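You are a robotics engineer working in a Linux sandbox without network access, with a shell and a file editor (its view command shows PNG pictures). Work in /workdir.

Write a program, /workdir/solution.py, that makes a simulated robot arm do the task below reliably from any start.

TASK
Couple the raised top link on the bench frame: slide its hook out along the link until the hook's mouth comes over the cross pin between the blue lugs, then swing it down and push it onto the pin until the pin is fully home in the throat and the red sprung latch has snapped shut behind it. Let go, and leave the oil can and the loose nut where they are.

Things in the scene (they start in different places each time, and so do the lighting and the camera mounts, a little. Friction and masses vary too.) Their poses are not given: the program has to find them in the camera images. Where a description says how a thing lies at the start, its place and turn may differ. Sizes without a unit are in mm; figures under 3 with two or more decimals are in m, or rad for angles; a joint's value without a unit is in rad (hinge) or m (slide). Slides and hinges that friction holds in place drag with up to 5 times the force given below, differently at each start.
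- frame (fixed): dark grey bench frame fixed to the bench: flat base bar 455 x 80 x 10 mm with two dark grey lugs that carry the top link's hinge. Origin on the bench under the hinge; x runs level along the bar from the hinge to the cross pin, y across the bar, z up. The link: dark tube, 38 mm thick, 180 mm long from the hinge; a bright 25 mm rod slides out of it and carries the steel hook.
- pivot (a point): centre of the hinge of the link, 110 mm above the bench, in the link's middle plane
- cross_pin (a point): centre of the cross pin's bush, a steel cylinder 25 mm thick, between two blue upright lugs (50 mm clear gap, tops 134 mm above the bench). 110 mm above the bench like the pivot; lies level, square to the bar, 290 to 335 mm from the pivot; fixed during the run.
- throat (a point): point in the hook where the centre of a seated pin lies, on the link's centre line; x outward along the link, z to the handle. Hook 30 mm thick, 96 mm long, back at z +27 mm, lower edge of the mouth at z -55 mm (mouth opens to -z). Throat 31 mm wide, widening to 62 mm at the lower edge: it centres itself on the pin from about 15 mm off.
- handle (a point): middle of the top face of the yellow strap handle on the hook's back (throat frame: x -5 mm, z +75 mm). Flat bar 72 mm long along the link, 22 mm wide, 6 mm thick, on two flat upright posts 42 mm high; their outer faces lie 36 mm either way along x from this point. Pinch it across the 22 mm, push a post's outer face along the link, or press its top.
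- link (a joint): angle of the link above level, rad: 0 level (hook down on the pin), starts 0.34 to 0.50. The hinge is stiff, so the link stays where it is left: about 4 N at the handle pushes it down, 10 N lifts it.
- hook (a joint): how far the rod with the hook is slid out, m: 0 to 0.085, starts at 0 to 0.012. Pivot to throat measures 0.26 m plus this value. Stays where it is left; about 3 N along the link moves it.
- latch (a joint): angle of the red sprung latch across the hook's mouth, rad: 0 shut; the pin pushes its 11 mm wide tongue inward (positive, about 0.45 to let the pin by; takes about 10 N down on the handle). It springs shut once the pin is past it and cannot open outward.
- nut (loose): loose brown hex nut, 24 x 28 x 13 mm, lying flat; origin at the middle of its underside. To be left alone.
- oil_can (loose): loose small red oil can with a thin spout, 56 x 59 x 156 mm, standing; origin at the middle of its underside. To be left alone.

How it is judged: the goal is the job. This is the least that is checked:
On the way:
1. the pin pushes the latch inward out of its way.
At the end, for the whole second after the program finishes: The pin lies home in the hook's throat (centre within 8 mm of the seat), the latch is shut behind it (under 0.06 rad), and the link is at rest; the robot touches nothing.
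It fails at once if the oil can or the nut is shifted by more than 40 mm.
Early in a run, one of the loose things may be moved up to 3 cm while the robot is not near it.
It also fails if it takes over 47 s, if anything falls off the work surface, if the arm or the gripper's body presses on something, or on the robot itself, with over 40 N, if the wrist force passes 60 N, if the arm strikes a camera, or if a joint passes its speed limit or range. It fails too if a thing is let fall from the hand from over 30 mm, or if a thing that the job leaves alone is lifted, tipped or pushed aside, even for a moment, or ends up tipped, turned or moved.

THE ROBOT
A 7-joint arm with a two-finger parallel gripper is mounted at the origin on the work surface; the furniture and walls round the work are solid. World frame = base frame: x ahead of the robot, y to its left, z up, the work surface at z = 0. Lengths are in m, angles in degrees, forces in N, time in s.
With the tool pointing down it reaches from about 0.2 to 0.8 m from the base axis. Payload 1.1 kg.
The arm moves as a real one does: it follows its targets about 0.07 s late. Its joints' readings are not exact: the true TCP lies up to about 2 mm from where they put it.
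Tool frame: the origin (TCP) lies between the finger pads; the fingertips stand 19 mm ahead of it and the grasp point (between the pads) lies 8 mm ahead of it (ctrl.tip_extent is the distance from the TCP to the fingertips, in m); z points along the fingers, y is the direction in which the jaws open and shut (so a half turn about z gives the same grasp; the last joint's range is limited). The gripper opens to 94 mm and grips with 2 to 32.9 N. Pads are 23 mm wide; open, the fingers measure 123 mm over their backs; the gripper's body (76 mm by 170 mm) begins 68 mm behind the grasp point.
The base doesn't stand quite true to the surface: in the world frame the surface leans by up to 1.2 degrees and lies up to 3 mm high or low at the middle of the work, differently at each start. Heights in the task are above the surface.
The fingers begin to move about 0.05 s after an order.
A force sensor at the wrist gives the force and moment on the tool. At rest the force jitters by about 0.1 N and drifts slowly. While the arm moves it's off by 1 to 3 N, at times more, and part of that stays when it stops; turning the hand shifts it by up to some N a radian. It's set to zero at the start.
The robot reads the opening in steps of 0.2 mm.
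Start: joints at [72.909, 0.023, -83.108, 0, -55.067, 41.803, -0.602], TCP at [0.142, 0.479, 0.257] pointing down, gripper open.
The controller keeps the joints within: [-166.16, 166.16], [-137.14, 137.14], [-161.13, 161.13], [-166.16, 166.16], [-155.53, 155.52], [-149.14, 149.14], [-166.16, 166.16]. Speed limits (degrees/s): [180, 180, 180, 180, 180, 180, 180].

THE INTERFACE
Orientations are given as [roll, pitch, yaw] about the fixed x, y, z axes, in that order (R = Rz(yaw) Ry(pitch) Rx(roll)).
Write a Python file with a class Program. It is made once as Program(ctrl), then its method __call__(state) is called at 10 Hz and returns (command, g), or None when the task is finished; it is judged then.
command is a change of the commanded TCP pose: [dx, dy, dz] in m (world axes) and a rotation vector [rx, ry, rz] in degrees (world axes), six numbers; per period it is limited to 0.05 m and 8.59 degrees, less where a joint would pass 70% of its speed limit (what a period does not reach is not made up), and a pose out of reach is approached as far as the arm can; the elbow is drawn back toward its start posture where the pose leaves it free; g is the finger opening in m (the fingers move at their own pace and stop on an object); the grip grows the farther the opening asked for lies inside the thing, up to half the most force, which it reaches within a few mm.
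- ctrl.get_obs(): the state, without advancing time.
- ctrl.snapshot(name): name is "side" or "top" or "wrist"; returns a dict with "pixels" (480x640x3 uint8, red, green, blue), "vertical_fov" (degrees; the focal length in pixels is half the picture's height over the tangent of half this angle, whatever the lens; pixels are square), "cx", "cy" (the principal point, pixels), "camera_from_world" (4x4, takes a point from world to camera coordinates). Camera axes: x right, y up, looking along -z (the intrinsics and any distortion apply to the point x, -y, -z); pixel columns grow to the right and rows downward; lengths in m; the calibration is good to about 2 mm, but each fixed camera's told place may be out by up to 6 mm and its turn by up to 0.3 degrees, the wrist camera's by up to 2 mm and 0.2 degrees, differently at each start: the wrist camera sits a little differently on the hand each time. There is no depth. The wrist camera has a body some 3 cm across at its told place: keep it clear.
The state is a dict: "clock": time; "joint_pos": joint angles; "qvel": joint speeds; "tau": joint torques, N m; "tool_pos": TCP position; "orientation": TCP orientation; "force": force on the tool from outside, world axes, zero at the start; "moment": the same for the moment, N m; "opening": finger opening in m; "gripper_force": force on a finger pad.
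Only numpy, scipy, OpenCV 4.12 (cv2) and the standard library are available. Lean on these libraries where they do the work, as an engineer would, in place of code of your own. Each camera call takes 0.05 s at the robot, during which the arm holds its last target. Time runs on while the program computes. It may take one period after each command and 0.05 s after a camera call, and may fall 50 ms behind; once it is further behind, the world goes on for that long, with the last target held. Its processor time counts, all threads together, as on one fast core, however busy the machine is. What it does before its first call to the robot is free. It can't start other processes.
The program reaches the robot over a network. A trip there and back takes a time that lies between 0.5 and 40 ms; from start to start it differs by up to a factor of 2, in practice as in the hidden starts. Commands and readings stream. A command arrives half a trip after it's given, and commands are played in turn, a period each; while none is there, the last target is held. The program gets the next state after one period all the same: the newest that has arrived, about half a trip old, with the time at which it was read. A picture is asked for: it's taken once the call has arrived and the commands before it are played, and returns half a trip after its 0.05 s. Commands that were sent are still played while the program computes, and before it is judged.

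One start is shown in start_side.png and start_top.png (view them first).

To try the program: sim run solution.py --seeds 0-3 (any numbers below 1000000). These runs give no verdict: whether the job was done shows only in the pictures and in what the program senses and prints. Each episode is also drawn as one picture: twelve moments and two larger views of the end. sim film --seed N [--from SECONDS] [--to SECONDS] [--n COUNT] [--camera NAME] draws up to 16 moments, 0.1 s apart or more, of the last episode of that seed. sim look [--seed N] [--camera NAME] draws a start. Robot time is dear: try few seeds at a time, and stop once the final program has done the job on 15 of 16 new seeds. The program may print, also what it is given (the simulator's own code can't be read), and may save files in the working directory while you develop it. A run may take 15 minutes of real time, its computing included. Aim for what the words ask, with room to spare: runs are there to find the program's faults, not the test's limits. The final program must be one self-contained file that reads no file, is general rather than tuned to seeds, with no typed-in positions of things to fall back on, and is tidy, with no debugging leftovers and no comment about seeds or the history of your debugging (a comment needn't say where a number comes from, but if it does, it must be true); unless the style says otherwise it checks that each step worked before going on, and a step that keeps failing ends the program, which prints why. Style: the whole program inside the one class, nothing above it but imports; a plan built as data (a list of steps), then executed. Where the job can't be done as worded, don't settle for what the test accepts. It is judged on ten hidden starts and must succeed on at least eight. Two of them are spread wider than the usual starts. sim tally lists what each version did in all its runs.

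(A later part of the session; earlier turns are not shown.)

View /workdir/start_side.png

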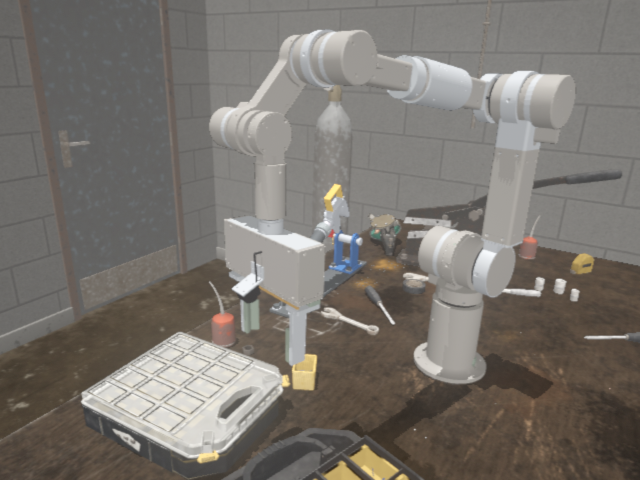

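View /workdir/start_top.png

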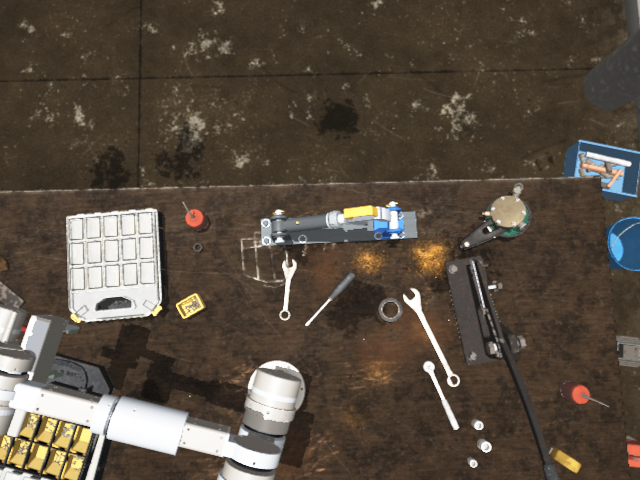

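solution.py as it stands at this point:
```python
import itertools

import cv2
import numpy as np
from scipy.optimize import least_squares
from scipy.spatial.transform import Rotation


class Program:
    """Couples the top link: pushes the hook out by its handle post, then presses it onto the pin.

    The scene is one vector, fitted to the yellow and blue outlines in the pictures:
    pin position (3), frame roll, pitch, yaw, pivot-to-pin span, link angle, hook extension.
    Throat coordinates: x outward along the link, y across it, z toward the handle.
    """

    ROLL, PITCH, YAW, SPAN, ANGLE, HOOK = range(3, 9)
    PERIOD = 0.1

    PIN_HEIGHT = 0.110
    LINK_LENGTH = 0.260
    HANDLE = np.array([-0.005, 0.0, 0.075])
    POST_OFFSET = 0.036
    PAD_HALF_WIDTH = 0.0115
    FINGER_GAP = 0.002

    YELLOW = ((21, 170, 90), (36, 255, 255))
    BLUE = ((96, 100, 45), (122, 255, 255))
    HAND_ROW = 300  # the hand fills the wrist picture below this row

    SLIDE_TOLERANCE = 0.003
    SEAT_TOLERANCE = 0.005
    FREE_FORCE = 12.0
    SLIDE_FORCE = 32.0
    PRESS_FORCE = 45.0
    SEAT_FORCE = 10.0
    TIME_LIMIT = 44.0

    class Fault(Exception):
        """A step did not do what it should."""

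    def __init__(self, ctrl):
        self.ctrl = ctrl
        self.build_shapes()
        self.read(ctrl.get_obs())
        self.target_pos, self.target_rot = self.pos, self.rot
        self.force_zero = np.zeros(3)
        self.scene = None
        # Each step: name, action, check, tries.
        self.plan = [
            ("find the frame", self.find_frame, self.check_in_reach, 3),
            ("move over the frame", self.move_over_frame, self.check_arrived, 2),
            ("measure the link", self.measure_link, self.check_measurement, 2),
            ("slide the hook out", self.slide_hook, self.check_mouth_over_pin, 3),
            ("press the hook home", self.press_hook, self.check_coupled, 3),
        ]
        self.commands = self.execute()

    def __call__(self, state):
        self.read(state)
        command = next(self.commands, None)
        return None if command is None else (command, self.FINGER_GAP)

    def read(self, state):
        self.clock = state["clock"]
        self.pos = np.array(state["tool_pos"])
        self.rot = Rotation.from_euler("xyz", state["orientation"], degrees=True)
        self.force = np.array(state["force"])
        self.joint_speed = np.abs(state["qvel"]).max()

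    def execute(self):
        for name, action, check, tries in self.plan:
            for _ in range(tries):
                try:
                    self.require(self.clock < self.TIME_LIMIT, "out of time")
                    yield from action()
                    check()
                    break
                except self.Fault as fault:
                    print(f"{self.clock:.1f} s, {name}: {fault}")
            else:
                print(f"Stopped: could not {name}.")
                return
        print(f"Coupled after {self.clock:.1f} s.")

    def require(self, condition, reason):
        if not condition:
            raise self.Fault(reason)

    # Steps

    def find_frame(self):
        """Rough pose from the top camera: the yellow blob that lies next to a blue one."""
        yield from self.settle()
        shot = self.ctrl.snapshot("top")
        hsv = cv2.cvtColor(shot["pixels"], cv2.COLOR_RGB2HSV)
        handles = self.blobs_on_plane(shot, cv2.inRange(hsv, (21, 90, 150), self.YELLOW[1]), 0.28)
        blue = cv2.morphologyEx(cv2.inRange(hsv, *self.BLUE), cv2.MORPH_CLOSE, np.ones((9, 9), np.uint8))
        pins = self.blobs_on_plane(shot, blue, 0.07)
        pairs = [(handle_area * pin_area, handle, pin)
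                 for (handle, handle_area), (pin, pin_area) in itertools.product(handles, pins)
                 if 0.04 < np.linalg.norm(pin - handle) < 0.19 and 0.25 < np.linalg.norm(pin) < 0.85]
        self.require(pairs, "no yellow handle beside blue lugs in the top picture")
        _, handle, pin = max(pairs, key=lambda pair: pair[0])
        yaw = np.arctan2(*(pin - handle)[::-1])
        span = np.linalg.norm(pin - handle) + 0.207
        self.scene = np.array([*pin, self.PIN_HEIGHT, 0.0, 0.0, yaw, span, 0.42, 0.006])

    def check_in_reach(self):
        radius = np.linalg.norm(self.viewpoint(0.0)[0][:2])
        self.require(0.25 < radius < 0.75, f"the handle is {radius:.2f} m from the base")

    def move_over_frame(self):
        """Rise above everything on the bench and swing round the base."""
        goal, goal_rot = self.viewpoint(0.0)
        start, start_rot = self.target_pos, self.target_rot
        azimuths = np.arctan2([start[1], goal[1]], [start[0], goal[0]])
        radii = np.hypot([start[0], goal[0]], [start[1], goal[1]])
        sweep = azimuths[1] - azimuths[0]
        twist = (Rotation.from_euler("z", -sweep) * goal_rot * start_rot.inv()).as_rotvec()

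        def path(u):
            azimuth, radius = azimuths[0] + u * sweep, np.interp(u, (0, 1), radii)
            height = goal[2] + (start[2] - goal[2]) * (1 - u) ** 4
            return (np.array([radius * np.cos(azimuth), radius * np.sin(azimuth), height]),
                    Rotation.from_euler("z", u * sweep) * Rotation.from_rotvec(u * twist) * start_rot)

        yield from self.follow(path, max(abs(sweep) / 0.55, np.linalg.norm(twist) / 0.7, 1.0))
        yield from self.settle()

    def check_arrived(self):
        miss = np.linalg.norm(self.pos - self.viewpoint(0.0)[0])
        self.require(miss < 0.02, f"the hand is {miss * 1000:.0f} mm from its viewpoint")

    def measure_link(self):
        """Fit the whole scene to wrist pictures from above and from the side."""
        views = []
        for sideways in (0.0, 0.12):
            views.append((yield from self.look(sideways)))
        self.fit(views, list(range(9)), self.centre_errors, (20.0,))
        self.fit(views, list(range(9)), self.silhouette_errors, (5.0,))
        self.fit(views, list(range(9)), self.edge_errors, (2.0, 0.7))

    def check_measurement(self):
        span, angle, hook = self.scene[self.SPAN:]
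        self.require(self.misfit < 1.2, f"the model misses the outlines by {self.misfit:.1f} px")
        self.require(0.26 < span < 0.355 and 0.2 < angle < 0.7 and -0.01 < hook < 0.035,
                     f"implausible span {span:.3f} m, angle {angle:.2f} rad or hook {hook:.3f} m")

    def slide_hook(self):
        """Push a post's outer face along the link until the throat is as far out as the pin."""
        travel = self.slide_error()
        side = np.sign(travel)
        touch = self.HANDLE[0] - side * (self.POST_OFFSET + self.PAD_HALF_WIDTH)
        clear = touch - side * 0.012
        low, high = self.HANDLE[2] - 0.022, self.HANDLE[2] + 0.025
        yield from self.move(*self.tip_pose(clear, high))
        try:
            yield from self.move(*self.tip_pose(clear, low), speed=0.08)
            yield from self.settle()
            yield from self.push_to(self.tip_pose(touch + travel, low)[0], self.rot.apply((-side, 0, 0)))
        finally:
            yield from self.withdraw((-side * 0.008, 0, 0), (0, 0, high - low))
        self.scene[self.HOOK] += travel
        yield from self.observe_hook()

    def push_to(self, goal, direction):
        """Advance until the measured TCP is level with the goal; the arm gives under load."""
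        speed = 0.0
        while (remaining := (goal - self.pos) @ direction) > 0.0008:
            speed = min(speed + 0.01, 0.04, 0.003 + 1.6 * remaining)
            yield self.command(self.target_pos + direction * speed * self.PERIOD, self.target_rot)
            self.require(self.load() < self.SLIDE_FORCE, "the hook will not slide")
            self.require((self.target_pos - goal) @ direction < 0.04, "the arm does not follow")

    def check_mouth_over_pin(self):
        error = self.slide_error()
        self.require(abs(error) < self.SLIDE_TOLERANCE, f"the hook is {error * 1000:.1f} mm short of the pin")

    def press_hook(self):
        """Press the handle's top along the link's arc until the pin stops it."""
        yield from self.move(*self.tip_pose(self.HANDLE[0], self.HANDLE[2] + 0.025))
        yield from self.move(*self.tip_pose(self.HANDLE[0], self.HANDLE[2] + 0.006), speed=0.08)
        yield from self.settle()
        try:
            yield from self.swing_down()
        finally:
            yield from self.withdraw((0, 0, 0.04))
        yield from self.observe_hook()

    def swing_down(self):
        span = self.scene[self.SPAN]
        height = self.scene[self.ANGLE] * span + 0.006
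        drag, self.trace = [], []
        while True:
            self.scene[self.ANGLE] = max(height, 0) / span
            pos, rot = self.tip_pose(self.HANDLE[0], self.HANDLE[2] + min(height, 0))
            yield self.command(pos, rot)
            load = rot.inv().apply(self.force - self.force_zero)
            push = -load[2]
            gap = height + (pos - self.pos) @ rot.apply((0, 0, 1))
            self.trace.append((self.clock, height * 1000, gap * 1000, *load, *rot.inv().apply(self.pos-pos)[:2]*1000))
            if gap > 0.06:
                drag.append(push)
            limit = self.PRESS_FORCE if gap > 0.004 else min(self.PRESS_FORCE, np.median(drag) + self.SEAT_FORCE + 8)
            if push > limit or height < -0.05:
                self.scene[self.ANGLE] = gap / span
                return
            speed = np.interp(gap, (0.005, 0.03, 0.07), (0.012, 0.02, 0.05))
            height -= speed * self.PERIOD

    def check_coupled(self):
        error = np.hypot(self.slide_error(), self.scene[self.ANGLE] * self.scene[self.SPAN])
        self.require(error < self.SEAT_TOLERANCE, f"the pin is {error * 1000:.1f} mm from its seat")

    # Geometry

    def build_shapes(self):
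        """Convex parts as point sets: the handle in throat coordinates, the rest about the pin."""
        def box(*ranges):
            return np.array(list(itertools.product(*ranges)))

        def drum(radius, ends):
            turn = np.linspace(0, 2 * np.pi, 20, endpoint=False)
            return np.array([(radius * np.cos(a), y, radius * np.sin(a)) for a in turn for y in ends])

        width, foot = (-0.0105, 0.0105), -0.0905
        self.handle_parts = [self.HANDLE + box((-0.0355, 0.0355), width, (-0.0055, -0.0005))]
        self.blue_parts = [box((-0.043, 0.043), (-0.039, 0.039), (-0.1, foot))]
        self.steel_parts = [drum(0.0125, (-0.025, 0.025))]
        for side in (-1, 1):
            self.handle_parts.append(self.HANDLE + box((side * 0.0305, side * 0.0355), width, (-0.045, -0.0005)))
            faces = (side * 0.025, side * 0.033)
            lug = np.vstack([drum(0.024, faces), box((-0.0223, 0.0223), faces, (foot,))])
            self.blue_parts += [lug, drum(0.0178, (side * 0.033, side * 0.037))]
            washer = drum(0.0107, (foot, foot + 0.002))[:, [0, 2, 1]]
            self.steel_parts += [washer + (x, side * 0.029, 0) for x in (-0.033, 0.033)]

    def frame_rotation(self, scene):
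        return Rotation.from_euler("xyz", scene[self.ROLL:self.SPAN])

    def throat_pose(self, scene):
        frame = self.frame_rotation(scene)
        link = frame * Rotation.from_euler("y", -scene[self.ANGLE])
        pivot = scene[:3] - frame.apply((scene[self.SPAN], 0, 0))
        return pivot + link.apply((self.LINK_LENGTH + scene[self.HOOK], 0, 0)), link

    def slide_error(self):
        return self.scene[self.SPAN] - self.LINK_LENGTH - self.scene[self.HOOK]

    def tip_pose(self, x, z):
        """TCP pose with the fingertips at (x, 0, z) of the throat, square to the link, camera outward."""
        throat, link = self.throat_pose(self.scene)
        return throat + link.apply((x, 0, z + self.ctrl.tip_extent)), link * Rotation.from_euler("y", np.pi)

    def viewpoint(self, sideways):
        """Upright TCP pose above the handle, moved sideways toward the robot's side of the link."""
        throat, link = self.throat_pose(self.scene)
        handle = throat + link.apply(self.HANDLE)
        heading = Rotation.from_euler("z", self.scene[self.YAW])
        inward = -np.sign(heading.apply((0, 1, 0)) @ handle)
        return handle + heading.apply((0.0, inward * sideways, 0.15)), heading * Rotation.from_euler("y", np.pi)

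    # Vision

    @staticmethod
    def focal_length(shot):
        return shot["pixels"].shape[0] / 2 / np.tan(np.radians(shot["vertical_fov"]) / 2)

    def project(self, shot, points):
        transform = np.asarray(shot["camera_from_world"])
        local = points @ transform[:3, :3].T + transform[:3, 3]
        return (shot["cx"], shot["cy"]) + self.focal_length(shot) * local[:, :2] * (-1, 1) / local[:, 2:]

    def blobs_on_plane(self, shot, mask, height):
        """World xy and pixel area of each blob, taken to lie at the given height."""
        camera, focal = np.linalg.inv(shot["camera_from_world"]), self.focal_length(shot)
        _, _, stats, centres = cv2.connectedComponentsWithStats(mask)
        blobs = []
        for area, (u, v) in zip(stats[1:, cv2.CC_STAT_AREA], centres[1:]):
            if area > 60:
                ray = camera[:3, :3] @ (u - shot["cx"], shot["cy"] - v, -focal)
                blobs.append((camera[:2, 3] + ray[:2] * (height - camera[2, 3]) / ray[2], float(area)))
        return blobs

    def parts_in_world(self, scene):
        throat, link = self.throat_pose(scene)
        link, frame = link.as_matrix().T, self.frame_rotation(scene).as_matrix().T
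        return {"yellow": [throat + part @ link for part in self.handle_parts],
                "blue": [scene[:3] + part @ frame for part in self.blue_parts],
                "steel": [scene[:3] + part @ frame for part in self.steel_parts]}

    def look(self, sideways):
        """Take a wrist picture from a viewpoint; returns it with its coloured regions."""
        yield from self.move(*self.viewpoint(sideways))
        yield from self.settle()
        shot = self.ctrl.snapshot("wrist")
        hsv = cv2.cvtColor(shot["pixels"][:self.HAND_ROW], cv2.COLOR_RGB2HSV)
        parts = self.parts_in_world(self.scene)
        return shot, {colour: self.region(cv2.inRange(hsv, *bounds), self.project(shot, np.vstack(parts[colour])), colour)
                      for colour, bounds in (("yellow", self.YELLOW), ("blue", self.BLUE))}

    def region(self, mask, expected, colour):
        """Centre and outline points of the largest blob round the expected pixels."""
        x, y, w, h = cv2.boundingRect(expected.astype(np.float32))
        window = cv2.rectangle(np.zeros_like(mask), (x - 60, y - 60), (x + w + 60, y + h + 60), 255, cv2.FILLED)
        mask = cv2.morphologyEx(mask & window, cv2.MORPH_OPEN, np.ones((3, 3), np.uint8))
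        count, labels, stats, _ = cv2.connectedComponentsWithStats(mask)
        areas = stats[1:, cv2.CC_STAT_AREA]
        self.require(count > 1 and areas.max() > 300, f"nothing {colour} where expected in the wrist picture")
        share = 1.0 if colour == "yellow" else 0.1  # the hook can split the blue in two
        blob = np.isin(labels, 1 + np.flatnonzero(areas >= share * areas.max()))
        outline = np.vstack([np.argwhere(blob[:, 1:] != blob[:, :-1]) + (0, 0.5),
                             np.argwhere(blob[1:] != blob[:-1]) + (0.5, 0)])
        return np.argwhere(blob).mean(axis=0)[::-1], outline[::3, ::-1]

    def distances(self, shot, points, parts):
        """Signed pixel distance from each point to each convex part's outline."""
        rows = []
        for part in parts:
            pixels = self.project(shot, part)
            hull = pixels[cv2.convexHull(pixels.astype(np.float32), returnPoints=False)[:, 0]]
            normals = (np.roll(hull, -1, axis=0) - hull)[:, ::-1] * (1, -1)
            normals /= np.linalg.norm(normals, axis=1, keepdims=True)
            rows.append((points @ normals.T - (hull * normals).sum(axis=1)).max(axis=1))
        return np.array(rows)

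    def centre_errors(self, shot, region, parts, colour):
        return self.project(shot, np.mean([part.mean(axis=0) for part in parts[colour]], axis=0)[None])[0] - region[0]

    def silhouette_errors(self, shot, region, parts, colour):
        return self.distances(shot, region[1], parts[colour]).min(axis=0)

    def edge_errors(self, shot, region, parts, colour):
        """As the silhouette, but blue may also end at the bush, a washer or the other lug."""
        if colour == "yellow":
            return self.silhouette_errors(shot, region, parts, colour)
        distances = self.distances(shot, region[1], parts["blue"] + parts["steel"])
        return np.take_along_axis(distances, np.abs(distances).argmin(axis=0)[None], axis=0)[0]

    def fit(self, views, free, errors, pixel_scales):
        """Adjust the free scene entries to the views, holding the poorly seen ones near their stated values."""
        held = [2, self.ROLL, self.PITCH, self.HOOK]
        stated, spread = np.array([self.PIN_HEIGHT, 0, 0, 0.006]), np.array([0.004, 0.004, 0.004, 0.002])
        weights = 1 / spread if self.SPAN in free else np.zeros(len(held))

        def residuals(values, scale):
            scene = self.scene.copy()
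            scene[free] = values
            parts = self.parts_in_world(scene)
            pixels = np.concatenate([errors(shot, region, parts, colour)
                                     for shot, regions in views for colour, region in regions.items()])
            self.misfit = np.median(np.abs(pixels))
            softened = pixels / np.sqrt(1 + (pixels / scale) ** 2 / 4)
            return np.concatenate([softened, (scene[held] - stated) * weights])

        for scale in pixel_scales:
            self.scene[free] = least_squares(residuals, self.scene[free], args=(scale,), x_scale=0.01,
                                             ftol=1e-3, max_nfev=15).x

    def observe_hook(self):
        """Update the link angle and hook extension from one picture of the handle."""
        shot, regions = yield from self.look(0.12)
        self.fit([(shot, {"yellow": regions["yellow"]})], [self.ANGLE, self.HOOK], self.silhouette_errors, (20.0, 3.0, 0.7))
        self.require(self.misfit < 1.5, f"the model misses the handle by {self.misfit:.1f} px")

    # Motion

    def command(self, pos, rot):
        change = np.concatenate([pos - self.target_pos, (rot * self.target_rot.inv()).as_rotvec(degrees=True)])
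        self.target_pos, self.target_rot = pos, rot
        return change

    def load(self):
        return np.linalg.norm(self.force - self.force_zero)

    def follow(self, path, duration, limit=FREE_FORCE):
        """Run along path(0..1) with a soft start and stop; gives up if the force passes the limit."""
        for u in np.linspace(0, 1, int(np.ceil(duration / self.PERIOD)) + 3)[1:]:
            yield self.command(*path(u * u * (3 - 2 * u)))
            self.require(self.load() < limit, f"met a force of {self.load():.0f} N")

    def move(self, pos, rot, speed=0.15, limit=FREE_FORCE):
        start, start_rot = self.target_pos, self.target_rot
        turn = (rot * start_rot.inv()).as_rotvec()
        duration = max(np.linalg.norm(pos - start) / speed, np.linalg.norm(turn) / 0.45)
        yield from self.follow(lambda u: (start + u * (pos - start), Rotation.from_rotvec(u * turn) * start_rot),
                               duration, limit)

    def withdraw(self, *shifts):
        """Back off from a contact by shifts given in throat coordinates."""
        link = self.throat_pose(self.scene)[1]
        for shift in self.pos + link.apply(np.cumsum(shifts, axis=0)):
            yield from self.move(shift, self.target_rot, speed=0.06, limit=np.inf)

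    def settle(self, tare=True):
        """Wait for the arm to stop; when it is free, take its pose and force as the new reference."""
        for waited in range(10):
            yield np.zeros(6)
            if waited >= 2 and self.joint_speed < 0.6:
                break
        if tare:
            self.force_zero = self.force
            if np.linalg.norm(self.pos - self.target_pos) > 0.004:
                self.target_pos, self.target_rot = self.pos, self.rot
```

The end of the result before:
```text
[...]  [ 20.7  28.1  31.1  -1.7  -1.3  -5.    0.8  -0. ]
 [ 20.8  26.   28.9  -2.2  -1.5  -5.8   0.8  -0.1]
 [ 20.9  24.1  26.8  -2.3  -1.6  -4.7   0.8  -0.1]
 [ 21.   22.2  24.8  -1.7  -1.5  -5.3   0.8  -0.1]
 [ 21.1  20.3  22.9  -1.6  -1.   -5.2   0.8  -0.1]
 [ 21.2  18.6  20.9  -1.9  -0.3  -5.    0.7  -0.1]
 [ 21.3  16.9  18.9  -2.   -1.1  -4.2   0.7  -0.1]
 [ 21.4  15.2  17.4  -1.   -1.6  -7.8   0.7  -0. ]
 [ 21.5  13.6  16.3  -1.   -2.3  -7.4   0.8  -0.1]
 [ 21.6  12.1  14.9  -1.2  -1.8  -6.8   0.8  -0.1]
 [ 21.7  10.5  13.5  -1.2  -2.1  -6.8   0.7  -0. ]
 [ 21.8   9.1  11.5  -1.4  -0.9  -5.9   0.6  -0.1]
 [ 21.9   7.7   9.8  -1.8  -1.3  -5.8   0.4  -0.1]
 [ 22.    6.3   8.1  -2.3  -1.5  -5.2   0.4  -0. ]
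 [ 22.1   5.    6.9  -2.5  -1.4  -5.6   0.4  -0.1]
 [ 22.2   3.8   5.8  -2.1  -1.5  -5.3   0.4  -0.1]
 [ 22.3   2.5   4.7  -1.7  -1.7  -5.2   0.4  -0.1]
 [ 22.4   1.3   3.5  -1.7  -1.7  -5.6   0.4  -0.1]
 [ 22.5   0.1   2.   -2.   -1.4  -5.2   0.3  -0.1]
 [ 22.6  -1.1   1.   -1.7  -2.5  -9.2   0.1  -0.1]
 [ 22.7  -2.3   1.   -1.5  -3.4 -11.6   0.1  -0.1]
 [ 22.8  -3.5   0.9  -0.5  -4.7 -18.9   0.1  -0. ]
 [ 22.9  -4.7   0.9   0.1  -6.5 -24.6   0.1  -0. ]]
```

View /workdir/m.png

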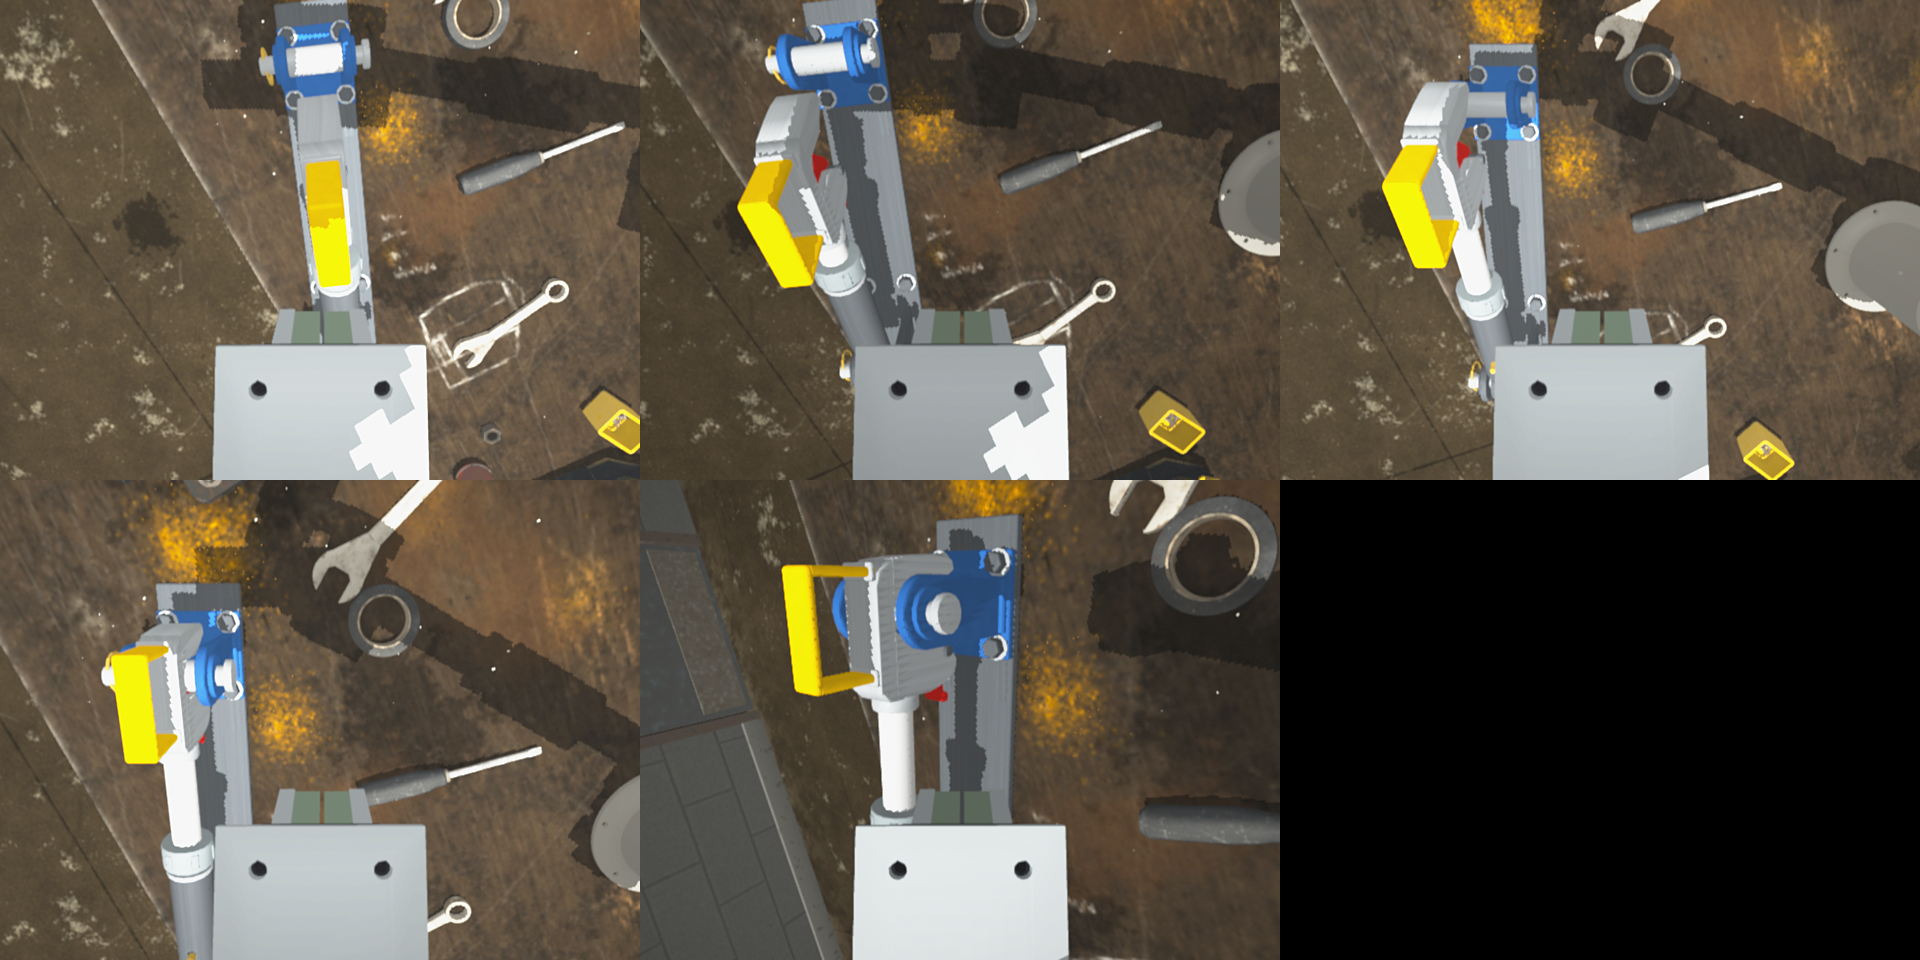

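```bash
cd /workdir; cat > tail.py <<'E'
import pickle,sys,numpy as np,cv2,solution
P=solution.Program.__new__(solution.Program); P.build_shapes()
def rect(sh,sc,y=-.0055,k=4):
    th,lk=P.throat_pose(sc)
    X,Z=np.meshgrid(np.arange(-90*k,60*k)/k/1e3,np.arange(40*k,-80*k,-1)/k/1e3)
    uv=P.project(sh,th+lk.apply(np.c_[X.ravel(),X.ravel()*0+y,Z.ravel()])).astype(np.float32).reshape(*X.shape,2)
    im=cv2.remap(sh['pixels'][...,::-1].copy(),uv[...,0],uv[...,1],cv2.INTER_CUBIC)
    for x in range(-80,60,20): cv2.line(im,((x+90)*k,0),((x+90)*k,9999),(0,255,0) if x==0 else (0,110,0))
    for z in range(-60,40,20): cv2.line(im,(0,(40-z)*k),(9999,(40-z)*k),(0,255,0) if z==0 else (0,110,0))
    return im
if __name__=='__main__':
    V=pickle.load(open('d/v1.pkl','rb'))[2:]; D=pickle.load(open('d/r8716.pkl','rb'))
    W=[d for n,d in D['shots'] if n=='wrist']
    def refit(sh,sc):
        P.scene=sc.copy(); hsv=cv2.cvtColor(sh['pixels'][:340],cv2.COLOR_RGB2HSV)
        r=P.region(cv2.inRange(hsv,*P.YELLOW),P.project(sh,np.vstack(P.parts_in_world(sc)['yellow'])),'yellow')
        P.fit([(sh,{'yellow':r})],[1,0,2],P.silhouette_errors,(5,1)); print(P.scene-sc,P.misfit); return P.scene
    a=D['fits'][2][1]; b=D['fits'][-1][1]
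    I=[rect(V[2],refit(V[2],a)),rect(V[3],refit(V[3],a)),rect(W[1],a),rect(W[3],b),rect(W[4],refit(W[4],b)),rect(W[2],D['fits'][3][1])]
    cv2.imwrite('m.png',np.vstack([np.hstack(I[0:3]),np.hstack(I[3:6])]))
E
python3 tail.py; sim film --seed 0 --from 19.8 --to 23.4 --n 12 --camera side
```

View /workdir/m.png

```text
[-0.00107414  0.00053219  0.00030173  0.          0.          0.
  0.          0.          0.        ] 0.29939428679775837
[ 0.00037295  0.00079174 -0.00101901  0.          0.          0.
  0.          0.          0.        ] 0.21361655179077843
[-0.00146327  0.00129131  0.00045595  0.          0.          0.
  0.          0.          0.        ] 0.38246275673026275
picture: /workdir/pics/part_1_0.png
```

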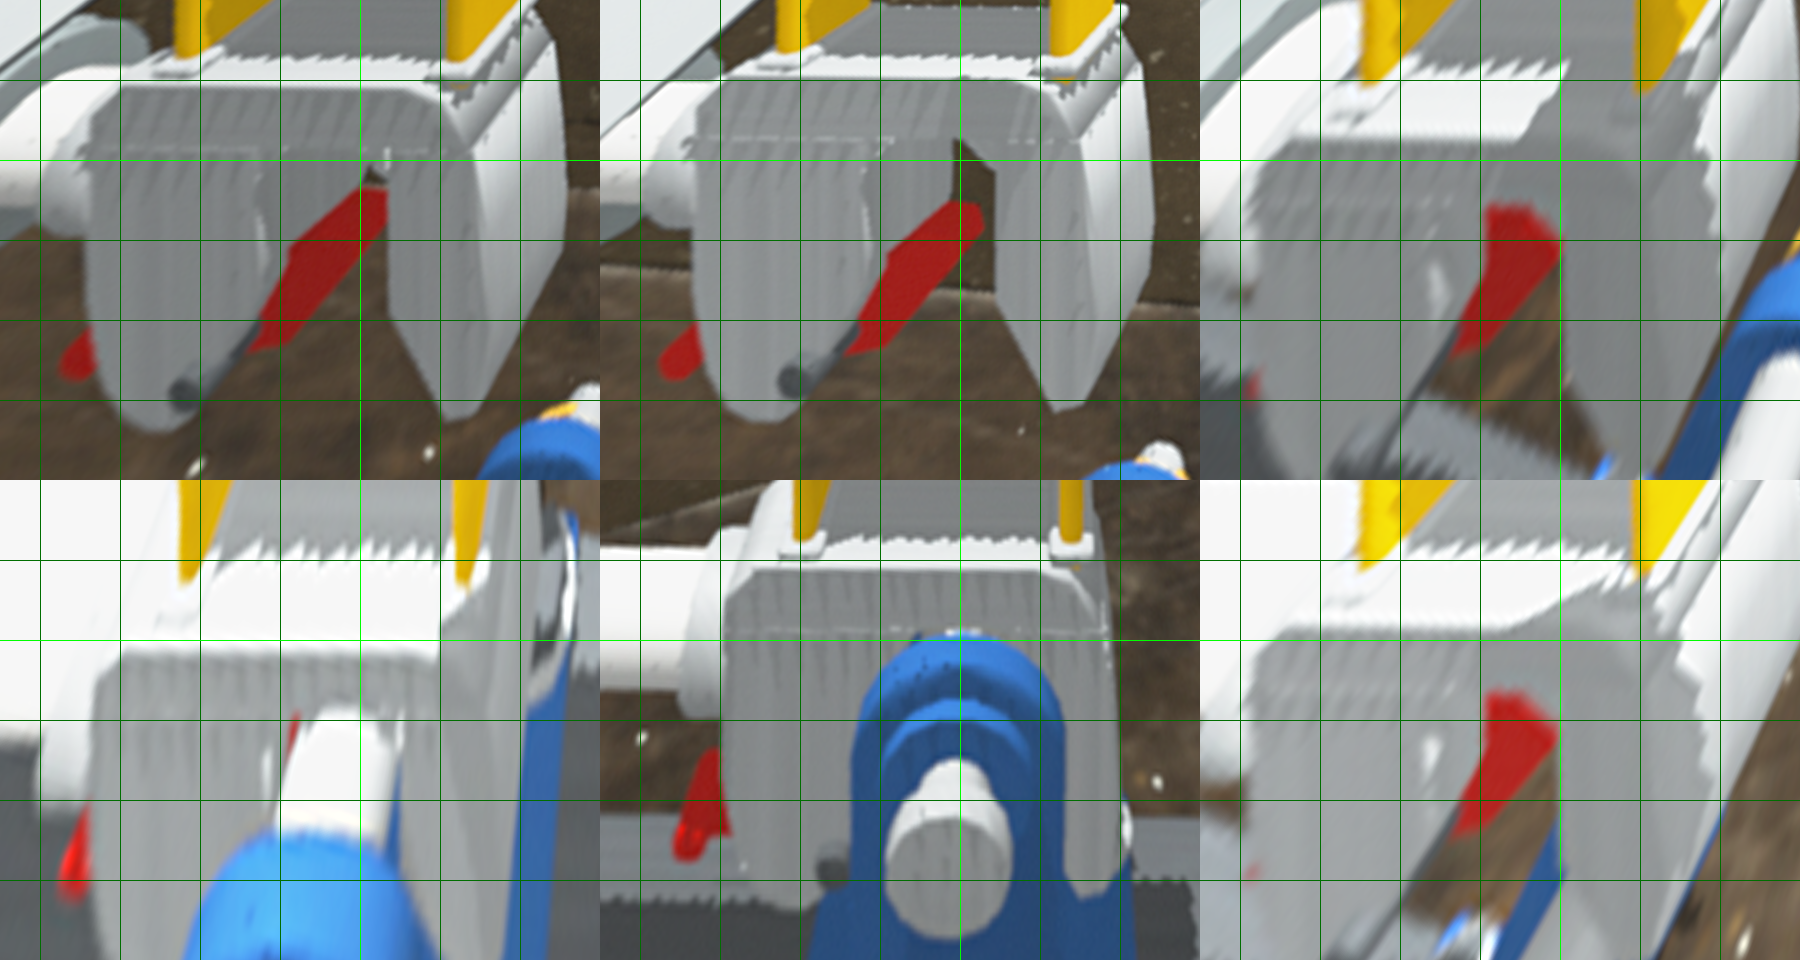

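```bash
cd /workdir; for s in $(seq 10 39); do sim look --seed $s --camera top; done >/dev/null; cat > tp.py <<'E'
import cv2,numpy as np
T=[]
for i in range(9,39):
    im=cv2.imread(f'pics/look_{i}.png'); c=im[150:300,230:500]; h=cv2.cvtColor(c,cv2.COLOR_BGR2HSV)
    m=cv2.inRange(h,(21,90,150),(36,255,255)); n,l,st,_=cv2.connectedComponentsWithStats(m)
    print(i+1,[(int(st[k,4]),np.percentile(h[l==k],50,axis=0).astype(int).tolist()) for k in range(1,n) if st[k,4]>30])
    T.append(c)
cv2.imwrite('m.png',np.vstack([np.hstack(T[i:i+5]) for i in range(0,30,5)]))
E
python3 tp.py
```

View /workdir/m.png

```text
10 [(318, [29, 114, 255])]
11 [(56, [26, 142, 252]), (35, [30, 97, 255])]
12 [(308, [30, 98, 255])]
13 [(327, [29, 126, 255])]
14 [(329, [28, 137, 254])]
15 [(329, [30, 96, 255])]
16 [(332, [30, 101, 255])]
17 [(311, [29, 119, 255])]
18 [(312, [30, 108, 255])]
19 [(316, [29, 124, 255])]
20 [(302, [25, 150, 251])]
21 [(290, [29, 117, 255])]
22 [(317, [30, 101, 255])]
23 [(85, [28, 119, 255])]
24 [(319, [30, 95, 255])]
25 [(286, [28, 127, 255])]
26 [(250, [29, 120, 255])]
27 [(283, [29, 110, 255])]
28 [(342, [29, 122, 255])]
29 [(293, [28, 128, 255])]
30 [(297, [27, 146, 252])]
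31 [(288, [30, 93, 255])]
32 [(342, [30, 98, 255])]
33 [(326, [30, 101, 255])]
34 [(329, [30, 105, 255])]
35 [(320, [29, 112, 255])]
36 [(317, [29, 109, 255])]
37 [(308, [30, 99, 255])]
38 [(319, [30, 98, 255])]
39 [(297, [30, 102, 255])]
```

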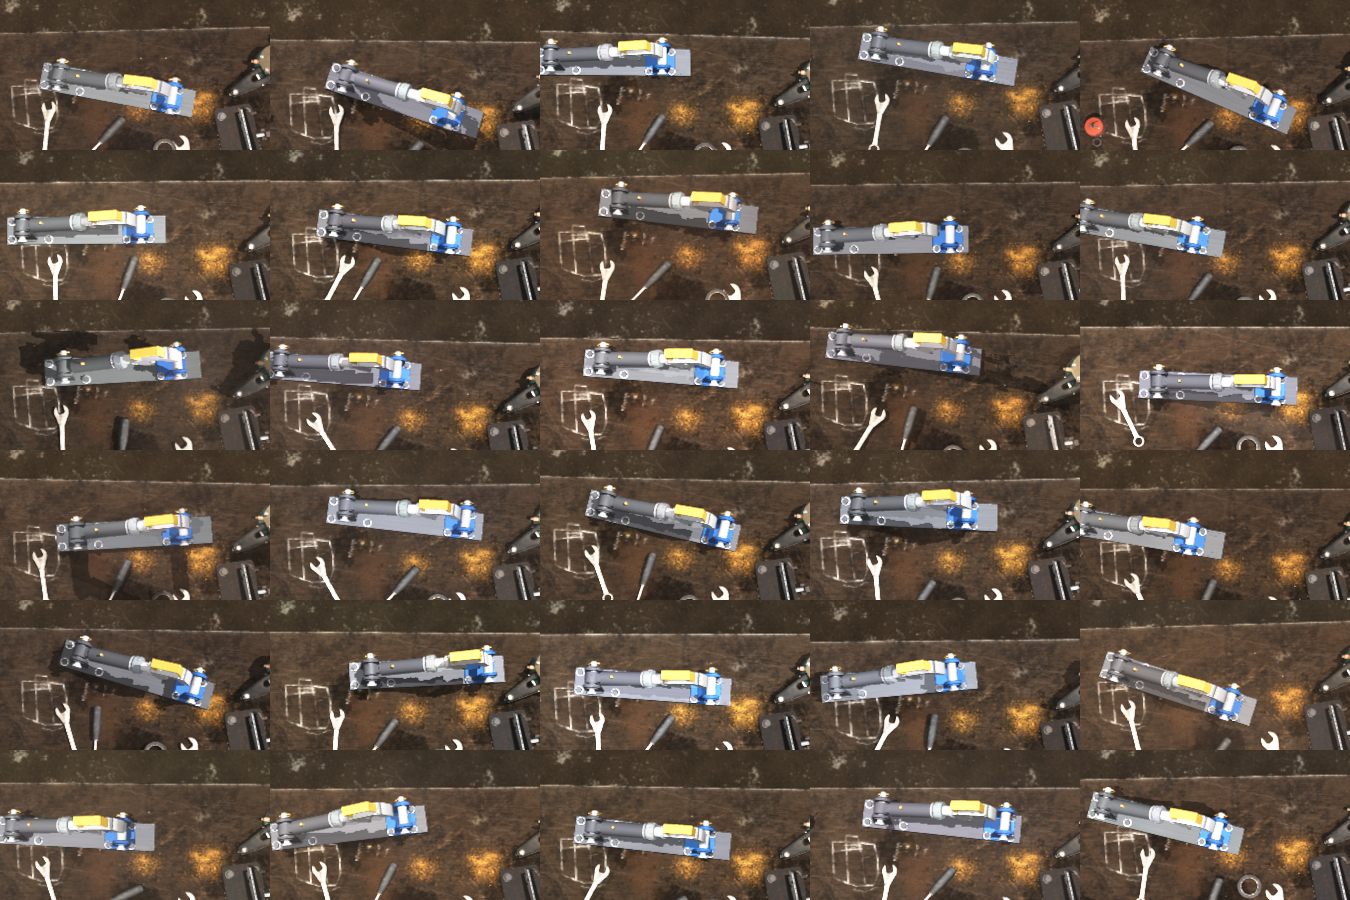

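```bash
cd /workdir; cat > tp.py <<'E'
import cv2,numpy as np
for i in list(range(1,7))+list(range(9,39)):
    im=cv2.imread(f'pics/look_{i}.png'); c=im[130:330,200:540]; h=cv2.cvtColor(c,cv2.COLOR_BGR2HSV)
    o=[]
    for m in cv2.morphologyEx(cv2.inRange(h,(23,45,170),(38,255,255)),cv2.MORPH_OPEN,np.ones((3,3),np.uint8)),cv2.morphologyEx(cv2.inRange(h,(96,100,45),(122,255,255)),cv2.MORPH_CLOSE,np.ones((9,9),np.uint8)):
        n,l,st,_=cv2.connectedComponentsWithStats(m)
        o.append([(int(st[k,4]),np.percentile(h[l==k],10,axis=0).astype(int).tolist()) for k in range(1,n) if st[k,4]>20])
    print(i,o)
E
python3 tp.py
python3 - <<'E'
s=open('solution.py').read()
def rep(a,b):
    global s
    assert s.count(a)==1,a
    s=s.replace(a,b)
def cut(a,b,new):
    global s
    i=s.index(a); j=s.index(b); s=s[:i]+new+s[j:]
cut('    YELLOW = ','    class Fault','''    LATCH_KNOB_SIDE = 0.0085  # the latch's tail ends in a knob, which drops as the latch opens
    LATCH_KNOB_BOTTOM = -0.051
    LATCH_ARM = 0.035

    HSV_BOUNDS = {"yellow": ((21, 150, 90), (38, 255, 255)), "blue": ((96, 100, 45), (122, 255, 255))}
    PALE_YELLOW = ((23, 45, 170), (38, 255, 255))  # the top camera overexposes the handle
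    HAND_ROW = 300  # the hand shows in the wrist picture below this row

    SLIDE_TOLERANCE = 0.005
    SEAT_TOLERANCE = 0.006
    LATCH_TOLERANCE = 0.15
    FREE_FORCE = 12.0
    SLIDE_FORCE = 32.0
    PRESS_FORCE = 42.0
    SEAT_FORCE = 16.0  # on top of the hinge's drag
    LAST_START = 39.0

''')
rep("FINGER_GAP = 0.002\n\n","FINGER_GAP = 0.002\n")
rep('''        self.scene = None
''','''        self.scene = self.rough_scene = None
        self.misfit = self.latch_angle = None
        self.hinge_drag = []
        self.hit_stop = False
''')
cut('    def execute','    def require','''    def execute(self):
        for name, action, check, tries in self.plan:
            for _ in range(tries):
                if self.clock > self.LAST_START:
                    print(f"Stopped: no time left to {name}.")
                    return
                try:
                    yield from action()
                    check()
                    break
                except self.Fault as fault:
                    print(f"{self.clock:.1f} s, {name}: {fault}")
                if self.load() > self.FREE_FORCE / 2:
                    yield from self.withdraw((0, 0, 0.04))
            else:
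                print(f"Stopped: could not {name}.")
                return
        print(f"Coupled after {self.clock:.1f} s.")

''')
cut('        handles = self.blobs','    def check_in_reach','''        yellow = cv2.morphologyEx(cv2.inRange(hsv, *self.PALE_YELLOW), cv2.MORPH_OPEN, np.ones((3, 3), np.uint8))
        blue = cv2.morphologyEx(cv2.inRange(hsv, *self.HSV_BOUNDS["blue"]), cv2.MORPH_CLOSE, np.ones((9, 9), np.uint8))
        pairs = [(handle, lugs.mean(axis=0), len(handle) * len(lugs))
                 for handle in self.blobs_at_height(shot, yellow, 0.28)
                 for lugs in self.blobs_at_height(shot, blue, 0.07)
                 if np.linalg.norm(lugs.mean(axis=0) - handle.mean(axis=0)) < 0.19
                 and np.linalg.norm(lugs.mean(axis=0)) < 0.8]
        self.require(pairs, "no yellow handle beside blue lugs in the top picture")
        handle, pin, _ = max(pairs, key=lambda pair: pair[2])
        axis = np.linalg.eigh(np.cov(handle.T))[1][:, 1]
        reach = (pin - handle.mean(axis=0)) @ axis
        axis, reach = axis * np.sign(reach), abs(reach)
        pin = handle.mean(axis=0) + reach * axis
        self.scene = np.array([*pin, self.PIN_HEIGHT, 0, 0, np.arctan2(axis[1], axis[0]), 0, 0.42, 0.006])
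        self.scene[self.SPAN] = reach + (self.handle_position() - self.scene[:3])[:2] @ axis
        self.rough_scene = self.scene.copy()

''')
rep('''        views = []
''','''        self.scene, views = self.rough_scene.copy(), []
''')
rep('''            views.append((yield from self.look(sideways)))
''','''            views.append((yield from self.look(self.viewpoint(sideways), ("yellow", "blue"))))
''')
cut('        try:\n            yield from self.move(*self.tip_pose(clear, low)','        self.scene[self.HOOK] += travel','''        yield from self.move(*self.tip_pose(clear, low), speed=0.08)
        yield from self.settle()
        goal, rot = self.tip_pose(touch + travel, low)
        yield from self.push_to(goal, rot.apply((-side, 0, 0)))
        yield from self.withdraw((-side * 0.008, 0, 0), (0, 0, high - low))
''')
cut('        while (remaining','    def check_mouth','''        while self.load() < self.SLIDE_FORCE and (self.target_pos - goal) @ direction < 0.04:
            remaining = (goal - self.pos) @ direction
            if remaining < 0.0003:
                return
            speed = min(speed + 0.01, 0.04, 0.004 + 1.6 * remaining)
            yield self.command(self.target_pos + direction * speed * self.PERIOD, self.target_rot)

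''')
cut('        try:\n            yield from self.swing_down','    # Geometry','''        yield from self.swing_down()
        yield from self.withdraw((0, 0, 0.04))
        shot = yield from self.observe_hook()
        self.latch_angle = self.measure_latch(shot)

    def swing_down(self):
        """Lower the fingertips until the force rises; heights are arc lengths from throat to pin."""
        span = self.scene[self.SPAN]
        ordered = self.scene[self.ANGLE] * span + 0.006
        self.hit_stop = False
        while not self.hit_stop and ordered > -0.03:
            self.scene[self.ANGLE] = max(ordered, 0) / span
            pos, rot = self.tip_pose(self.HANDLE[0], self.HANDLE[2] + min(ordered, 0))
            yield self.command(pos, rot)
            down = rot.apply((0, 0, 1))
            push = (self.force_zero - self.force) @ down
            height = ordered + (pos - self.pos) @ down
            self.scene[self.ANGLE] = height / span
            limit = self.PRESS_FORCE
            if height > 0.06:
                self.hinge_drag.append(push)
            elif height < 0.005 and self.hinge_drag:
                limit = min(limit, np.median(self.hinge_drag) + self.SEAT_FORCE)
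            self.hit_stop = push > limit
            speed = np.interp(height, (0.005, 0.03, 0.08), (0.009, 0.02, 0.05))
            ordered -= self.PERIOD * (speed if push < limit - 8 else min(speed, 0.006))

    def check_coupled(self):
        error = np.hypot(self.slide_error(), self.scene[self.ANGLE] * self.scene[self.SPAN])
        self.require(self.hit_stop, "the hook met no stop")
        self.require(error < self.SEAT_TOLERANCE, f"the pin is {error * 1000:.1f} mm from its seat")
        self.require(self.latch_angle < self.LATCH_TOLERANCE, f"the latch is open by {self.latch_angle:.2f} rad")

''')
cut('    def viewpoint','    # Vision','''    def handle_position(self):
        throat, link = self.throat_pose(self.scene)
        return throat + link.apply(self.HANDLE)

    def robot_side(self):
        """+1 or -1: the side of the link's middle plane on which the base stands."""
        return -np.sign(self.frame_rotation(self.scene).apply((0, 1, 0)) @ self.scene[:3])

    def viewpoint(self, sideways, back=0.0, above=0.15):
        """Upright TCP pose over the handle, moved toward the robot's side and back toward the hinge."""
        heading = Rotation.from_euler("z", self.scene[self.YAW])
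        offset = heading.apply((-back, self.robot_side() * sideways, above))
        return self.handle_position() + offset, heading * Rotation.from_euler("y", np.pi)

''')
cut('    def blobs_on_plane','    def parts_in_world','''    def pixels_on_plane(self, shot, mask, point, normal):
        """World points where the rays of the mask's pixels meet a plane."""
        camera = np.linalg.inv(shot["camera_from_world"])
        rows, columns = np.nonzero(mask)
        depths = np.full(len(rows), -self.focal_length(shot))
        rays = np.column_stack([columns - shot["cx"], shot["cy"] - rows, depths]) @ camera[:3, :3].T
        return camera[:3, 3] + rays * ((point - camera[:3, 3]) @ normal / (rays @ normal))[:, None]

    def blobs_at_height(self, shot, mask, height):
        """World xy of the pixels of each sizeable blob, taken to lie at the given height."""
        count, labels, stats, _ = cv2.connectedComponentsWithStats(mask)
        return [self.pixels_on_plane(shot, labels == label, (0, 0, height), (0, 0, 1))[:, :2]
                for label in range(1, count) if stats[label, cv2.CC_STAT_AREA] > 60]

''')
cut('    def look(','        mask = cv2.morphologyEx(mask & window','''    def look(self, pose, colours):
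        """Take a wrist picture from a TCP pose; returns it with its region of each colour."""
        yield from self.move(*pose)
        yield from self.settle()
        shot = self.ctrl.snapshot("wrist")
        return shot, {colour: self.region(shot, colour) for colour in colours}

    def region(self, shot, colour):
        """Centre and outline points of the colour's blob near where the scene puts it."""
        hsv = cv2.cvtColor(shot["pixels"][:self.HAND_ROW], cv2.COLOR_RGB2HSV)
        mask = cv2.inRange(hsv, *self.HSV_BOUNDS[colour])
        expected = self.project(shot, np.vstack(self.parts_in_world(self.scene)[colour]))
        x, y, w, h = cv2.boundingRect(expected.astype(np.float32))
        window = cv2.rectangle(np.zeros_like(mask), (x - 60, y - 60), (x + w + 60, y + h + 60), 255, cv2.FILLED)
''')
cut('    def observe_hook','    # Motion','''    def observe_hook(self):
        """Update the link angle and hook extension from a picture of the handle; returns the picture."""
        view = yield from self.look(self.viewpoint(0.12, back=0.06, above=0.12), ("yellow",))
        expected = self.scene.copy()
        self.fit([view], [self.ANGLE, self.HOOK], self.silhouette_errors, (20.0, 3.0, 0.7))
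        if self.misfit > 1.5:
            self.scene = expected
            raise self.Fault(f"the model misses the handle by {self.misfit:.1f} px")
        return view[0]

    def measure_latch(self, shot):
        """Latch angle, from how low the red knob behind the hook hangs."""
        red, green, blue = np.moveaxis(shot["pixels"][:self.HAND_ROW].astype(int), 2, 0)
        throat, link = self.throat_pose(self.scene)
        face = throat + link.apply((0, self.robot_side() * self.LATCH_KNOB_SIDE, 0))
        points = self.pixels_on_plane(shot, (red > 2.2 * np.maximum(green, blue)) & (red > 60), face, link.apply((0, 1, 0)))
        x, _, z = link.inv().apply(points - throat).T
        knob = z[(x > -0.085) & (x < -0.055) & (z > -0.09) & (z < -0.02)]
        self.require(len(knob) >= 5, "the latch's knob is not in sight")
        return (self.LATCH_KNOB_BOTTOM - np.sort(knob)[:3].mean()) / self.LATCH_ARM

''')
cut('    def withdraw','    def command' if False else '    def settle','''    def withdraw(self, *shifts):
        """Back off from a contact by shifts given in tool-aligned throat coordinates."""
        link = self.target_rot * Rotation.from_euler("y", np.pi)
        for waypoint in self.pos + link.apply(np.cumsum(shifts, axis=0)):
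            yield from self.move(waypoint, self.target_rot, speed=0.06, limit=np.inf)

''')
rep("by shifts given in tool-aligned throat coordinates","by shifts along the throat's axes")
i=s.index('    def settle')
s=s[:i]+'''    def settle(self):
        """Wait for the free arm to stop, and take its force, and its pose if that is off, as the reference."""
        for waited in range(10):
            yield np.zeros(6)
            if waited >= 2 and self.joint_speed < 0.6:
                break
        self.force_zero = self.force
        if np.linalg.norm(self.pos - self.target_pos) > 0.004:
            self.target_pos, self.target_rot = self.pos, self.rot
'''
open('solution.py','w').write(s)

s=open('devtail.py').read()
s+='''    def measure_latch(s,shot):
        a=super().measure_latch(shot); print('latch %.2f drag %.1f'%(a,np.median(s.hinge_drag))); return a
    def swing_down(s):
        yield from super().swing_down(); print('stop height %.1f'%(s.scene[6]*s.scene[7]*1e3),s.force-s.force_zero)
    def find_frame(s):
        yield from super().find_frame(); print('rough',s.scene)
'''
open('devtail.py','w').write(s)
# a test in which the first press stops early, with the latch held open by the pin
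s=s.replace("yield from super().swing_down();","""for c in super().swing_down():
            yield c
            if not hasattr(s,'once') and s.pos[2]<s.scene[2]+.075+.019+.011: s.once=1; s.scene[7]=.011/s.scene[6]; break
       """)
open('devtail2.py','w').write(s)
E
cat solution.py devtail2.py > dev2.py; sim run dev2.py --seeds 11
```

```text
1 [[(270, [27, 101, 254])], [(709, [106, 2, 127])]]
2 [[(305, [27, 101, 254])], [(491, [96, 7, 108])]]
3 [[(244, [28, 95, 255])], [(534, [108, 14, 86])]]
4 [[(251, [26, 121, 253])], [(389, [105, 28, 110])]]
5 [[(307, [24, 89, 240]), (33, [23, 66, 233])], [(506, [97, 9, 153])]]
6 [[(303, [25, 79, 249])], [(560, [100, 6, 130])]]
9 [[(309, [27, 110, 254])], [(488, [104, 7, 132])]]
10 [[(276, [27, 79, 253])], [(487, [106, 16, 122])]]
11 [[(288, [24, 96, 246])], [(580, [103, 8, 105])]]
12 [[(261, [26, 123, 250])], [(403, [106, 18, 110])]]
13 [[(314, [25, 132, 250])], [(596, [106, 6, 114])]]
14 [[(322, [26, 94, 251]), (24, [25, 76, 241]), (24, [24, 74, 232])], [(447, [103, 14, 119])]]
15 [[(311, [26, 97, 252])], [(537, [101, 12, 119])]]
16 [[(271, [26, 116, 253])], [(414, [106, 88, 95])]]
17 [[(246, [28, 104, 254]), (27, [24, 99, 248])], [(554, [108, 20, 114])]]
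18 [[(283, [23, 119, 239])], [(534, [104, 5, 128])]]
19 [[(313, [25, 91, 250]), (38, [23, 94, 244])], [(459, [108, 20, 116])]]
20 [[(276, [24, 113, 245])], [(520, [103, 18, 107])]]
21 [[(301, [25, 98, 250]), (21, [24, 74, 244])], [(496, [103, 8, 134])]]
22 [[(255, [27, 79, 254])], [(596, [106, 13, 102])]]
23 [[(307, [26, 90, 247]), (23, [25, 72, 203]), (21, [26, 66, 229]), (29, [26, 66, 241])], [(437, [102, 19, 112])]]
24 [[(250, [26, 124, 253])], [(382, [108, 19, 116])]]
25 [[(253, [26, 116, 254])], [(549, [105, 18, 131])]]
26 [[(266, [25, 105, 252])], [(576, [105, 11, 94])]]
27 [[(307, [25, 119, 246])], [(607, [105, 15, 107])]]
28 [[(239, [26, 125, 253])], [(504, [105, 5, 149])]]
29 [[(261, [25, 141, 248])], [(645, [106, 2, 98])]]
30 [[(292, [26, 90, 247])], [(35, [103, 126, 99]), (416, [105, 37, 73])]]
31 [[(327, [25, 95, 245])], [(492, [99, 23, 134])]]
32 [[(333, [27, 97, 252]), (41, [23, 95, 235])], [(555, [102, 25, 131])]]
33 [[(320, [26, 101, 254])], [(441, [13, 13, 121])]]
34 [[(255, [26, 108, 251])], [(490, [106, 7, 109])]]
35 [[(309, [24, 106, 248]), (25, [24, 78, 245]), (21, [26, 89, 250])], [(605, [103, 5, 107])]]
36 [[(269, [27, 97, 252])], [(483, [104, 14, 129])]]
37 [[(269, [28, 95, 254])], [(623, [101, 13, 106])]]
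38 [[(251, [28, 98, 254])], [(530, [101, 7, 166])]]
seed 11: ran (29.82 s, 0.23 s of it while the program computed)
  peaks (forces smoothed over 0.04 s; joint_speed as a share of its limit): {'wrist_N': 21.25, 'joint_speed': 0.25}
  printed:
    rough [ 0.3687 -0.3481  0.11    0.      0.     -1.835   0.275   0.42    0.006 ]
    6.3 [ 0.3726 -0.3517  0.1052  0.0068 -0.0027 -1.8864  0.2898  0.3825  0.0067] misfit 0.48 slide_err 23.1 gap 110.8
    14.2 [ 0.3726 -0.3517  0.1052  0.0068 -0.0027 -1.8864  0.2898  0.3822  0.0282] misfit 0.62 slide_err 1.6 gap 110.7
    stop height 11.0 [ 0.4268 -0.616   4.1987]
    22.2 [ 0.3726 -0.3517  0.1052  0.0068 -0.0027 -1.8864  0.2898  0.0357  0.0275] misfit 0.69 slide_err 2.3 gap 10.3
    latch -0.08 drag 3.1
    22.2 s, press the hook home: the hook met no stop
    stop height 4.1 [-4.8723  5.9409 20.3365]
    28.4 [ 0.3726 -0.3517  0.1052  0.0068 -0.0027 -1.8864  0.2898  0.0173  0.0275] misfit 0.83 slide_err 2.3 gap 5.0
    latch -0.05 drag 3.1
    Coupled after 28.4 s.
    key 8716
seed 11 drawn, picture: /workdir/pics/film_6_11.png
1 run
```

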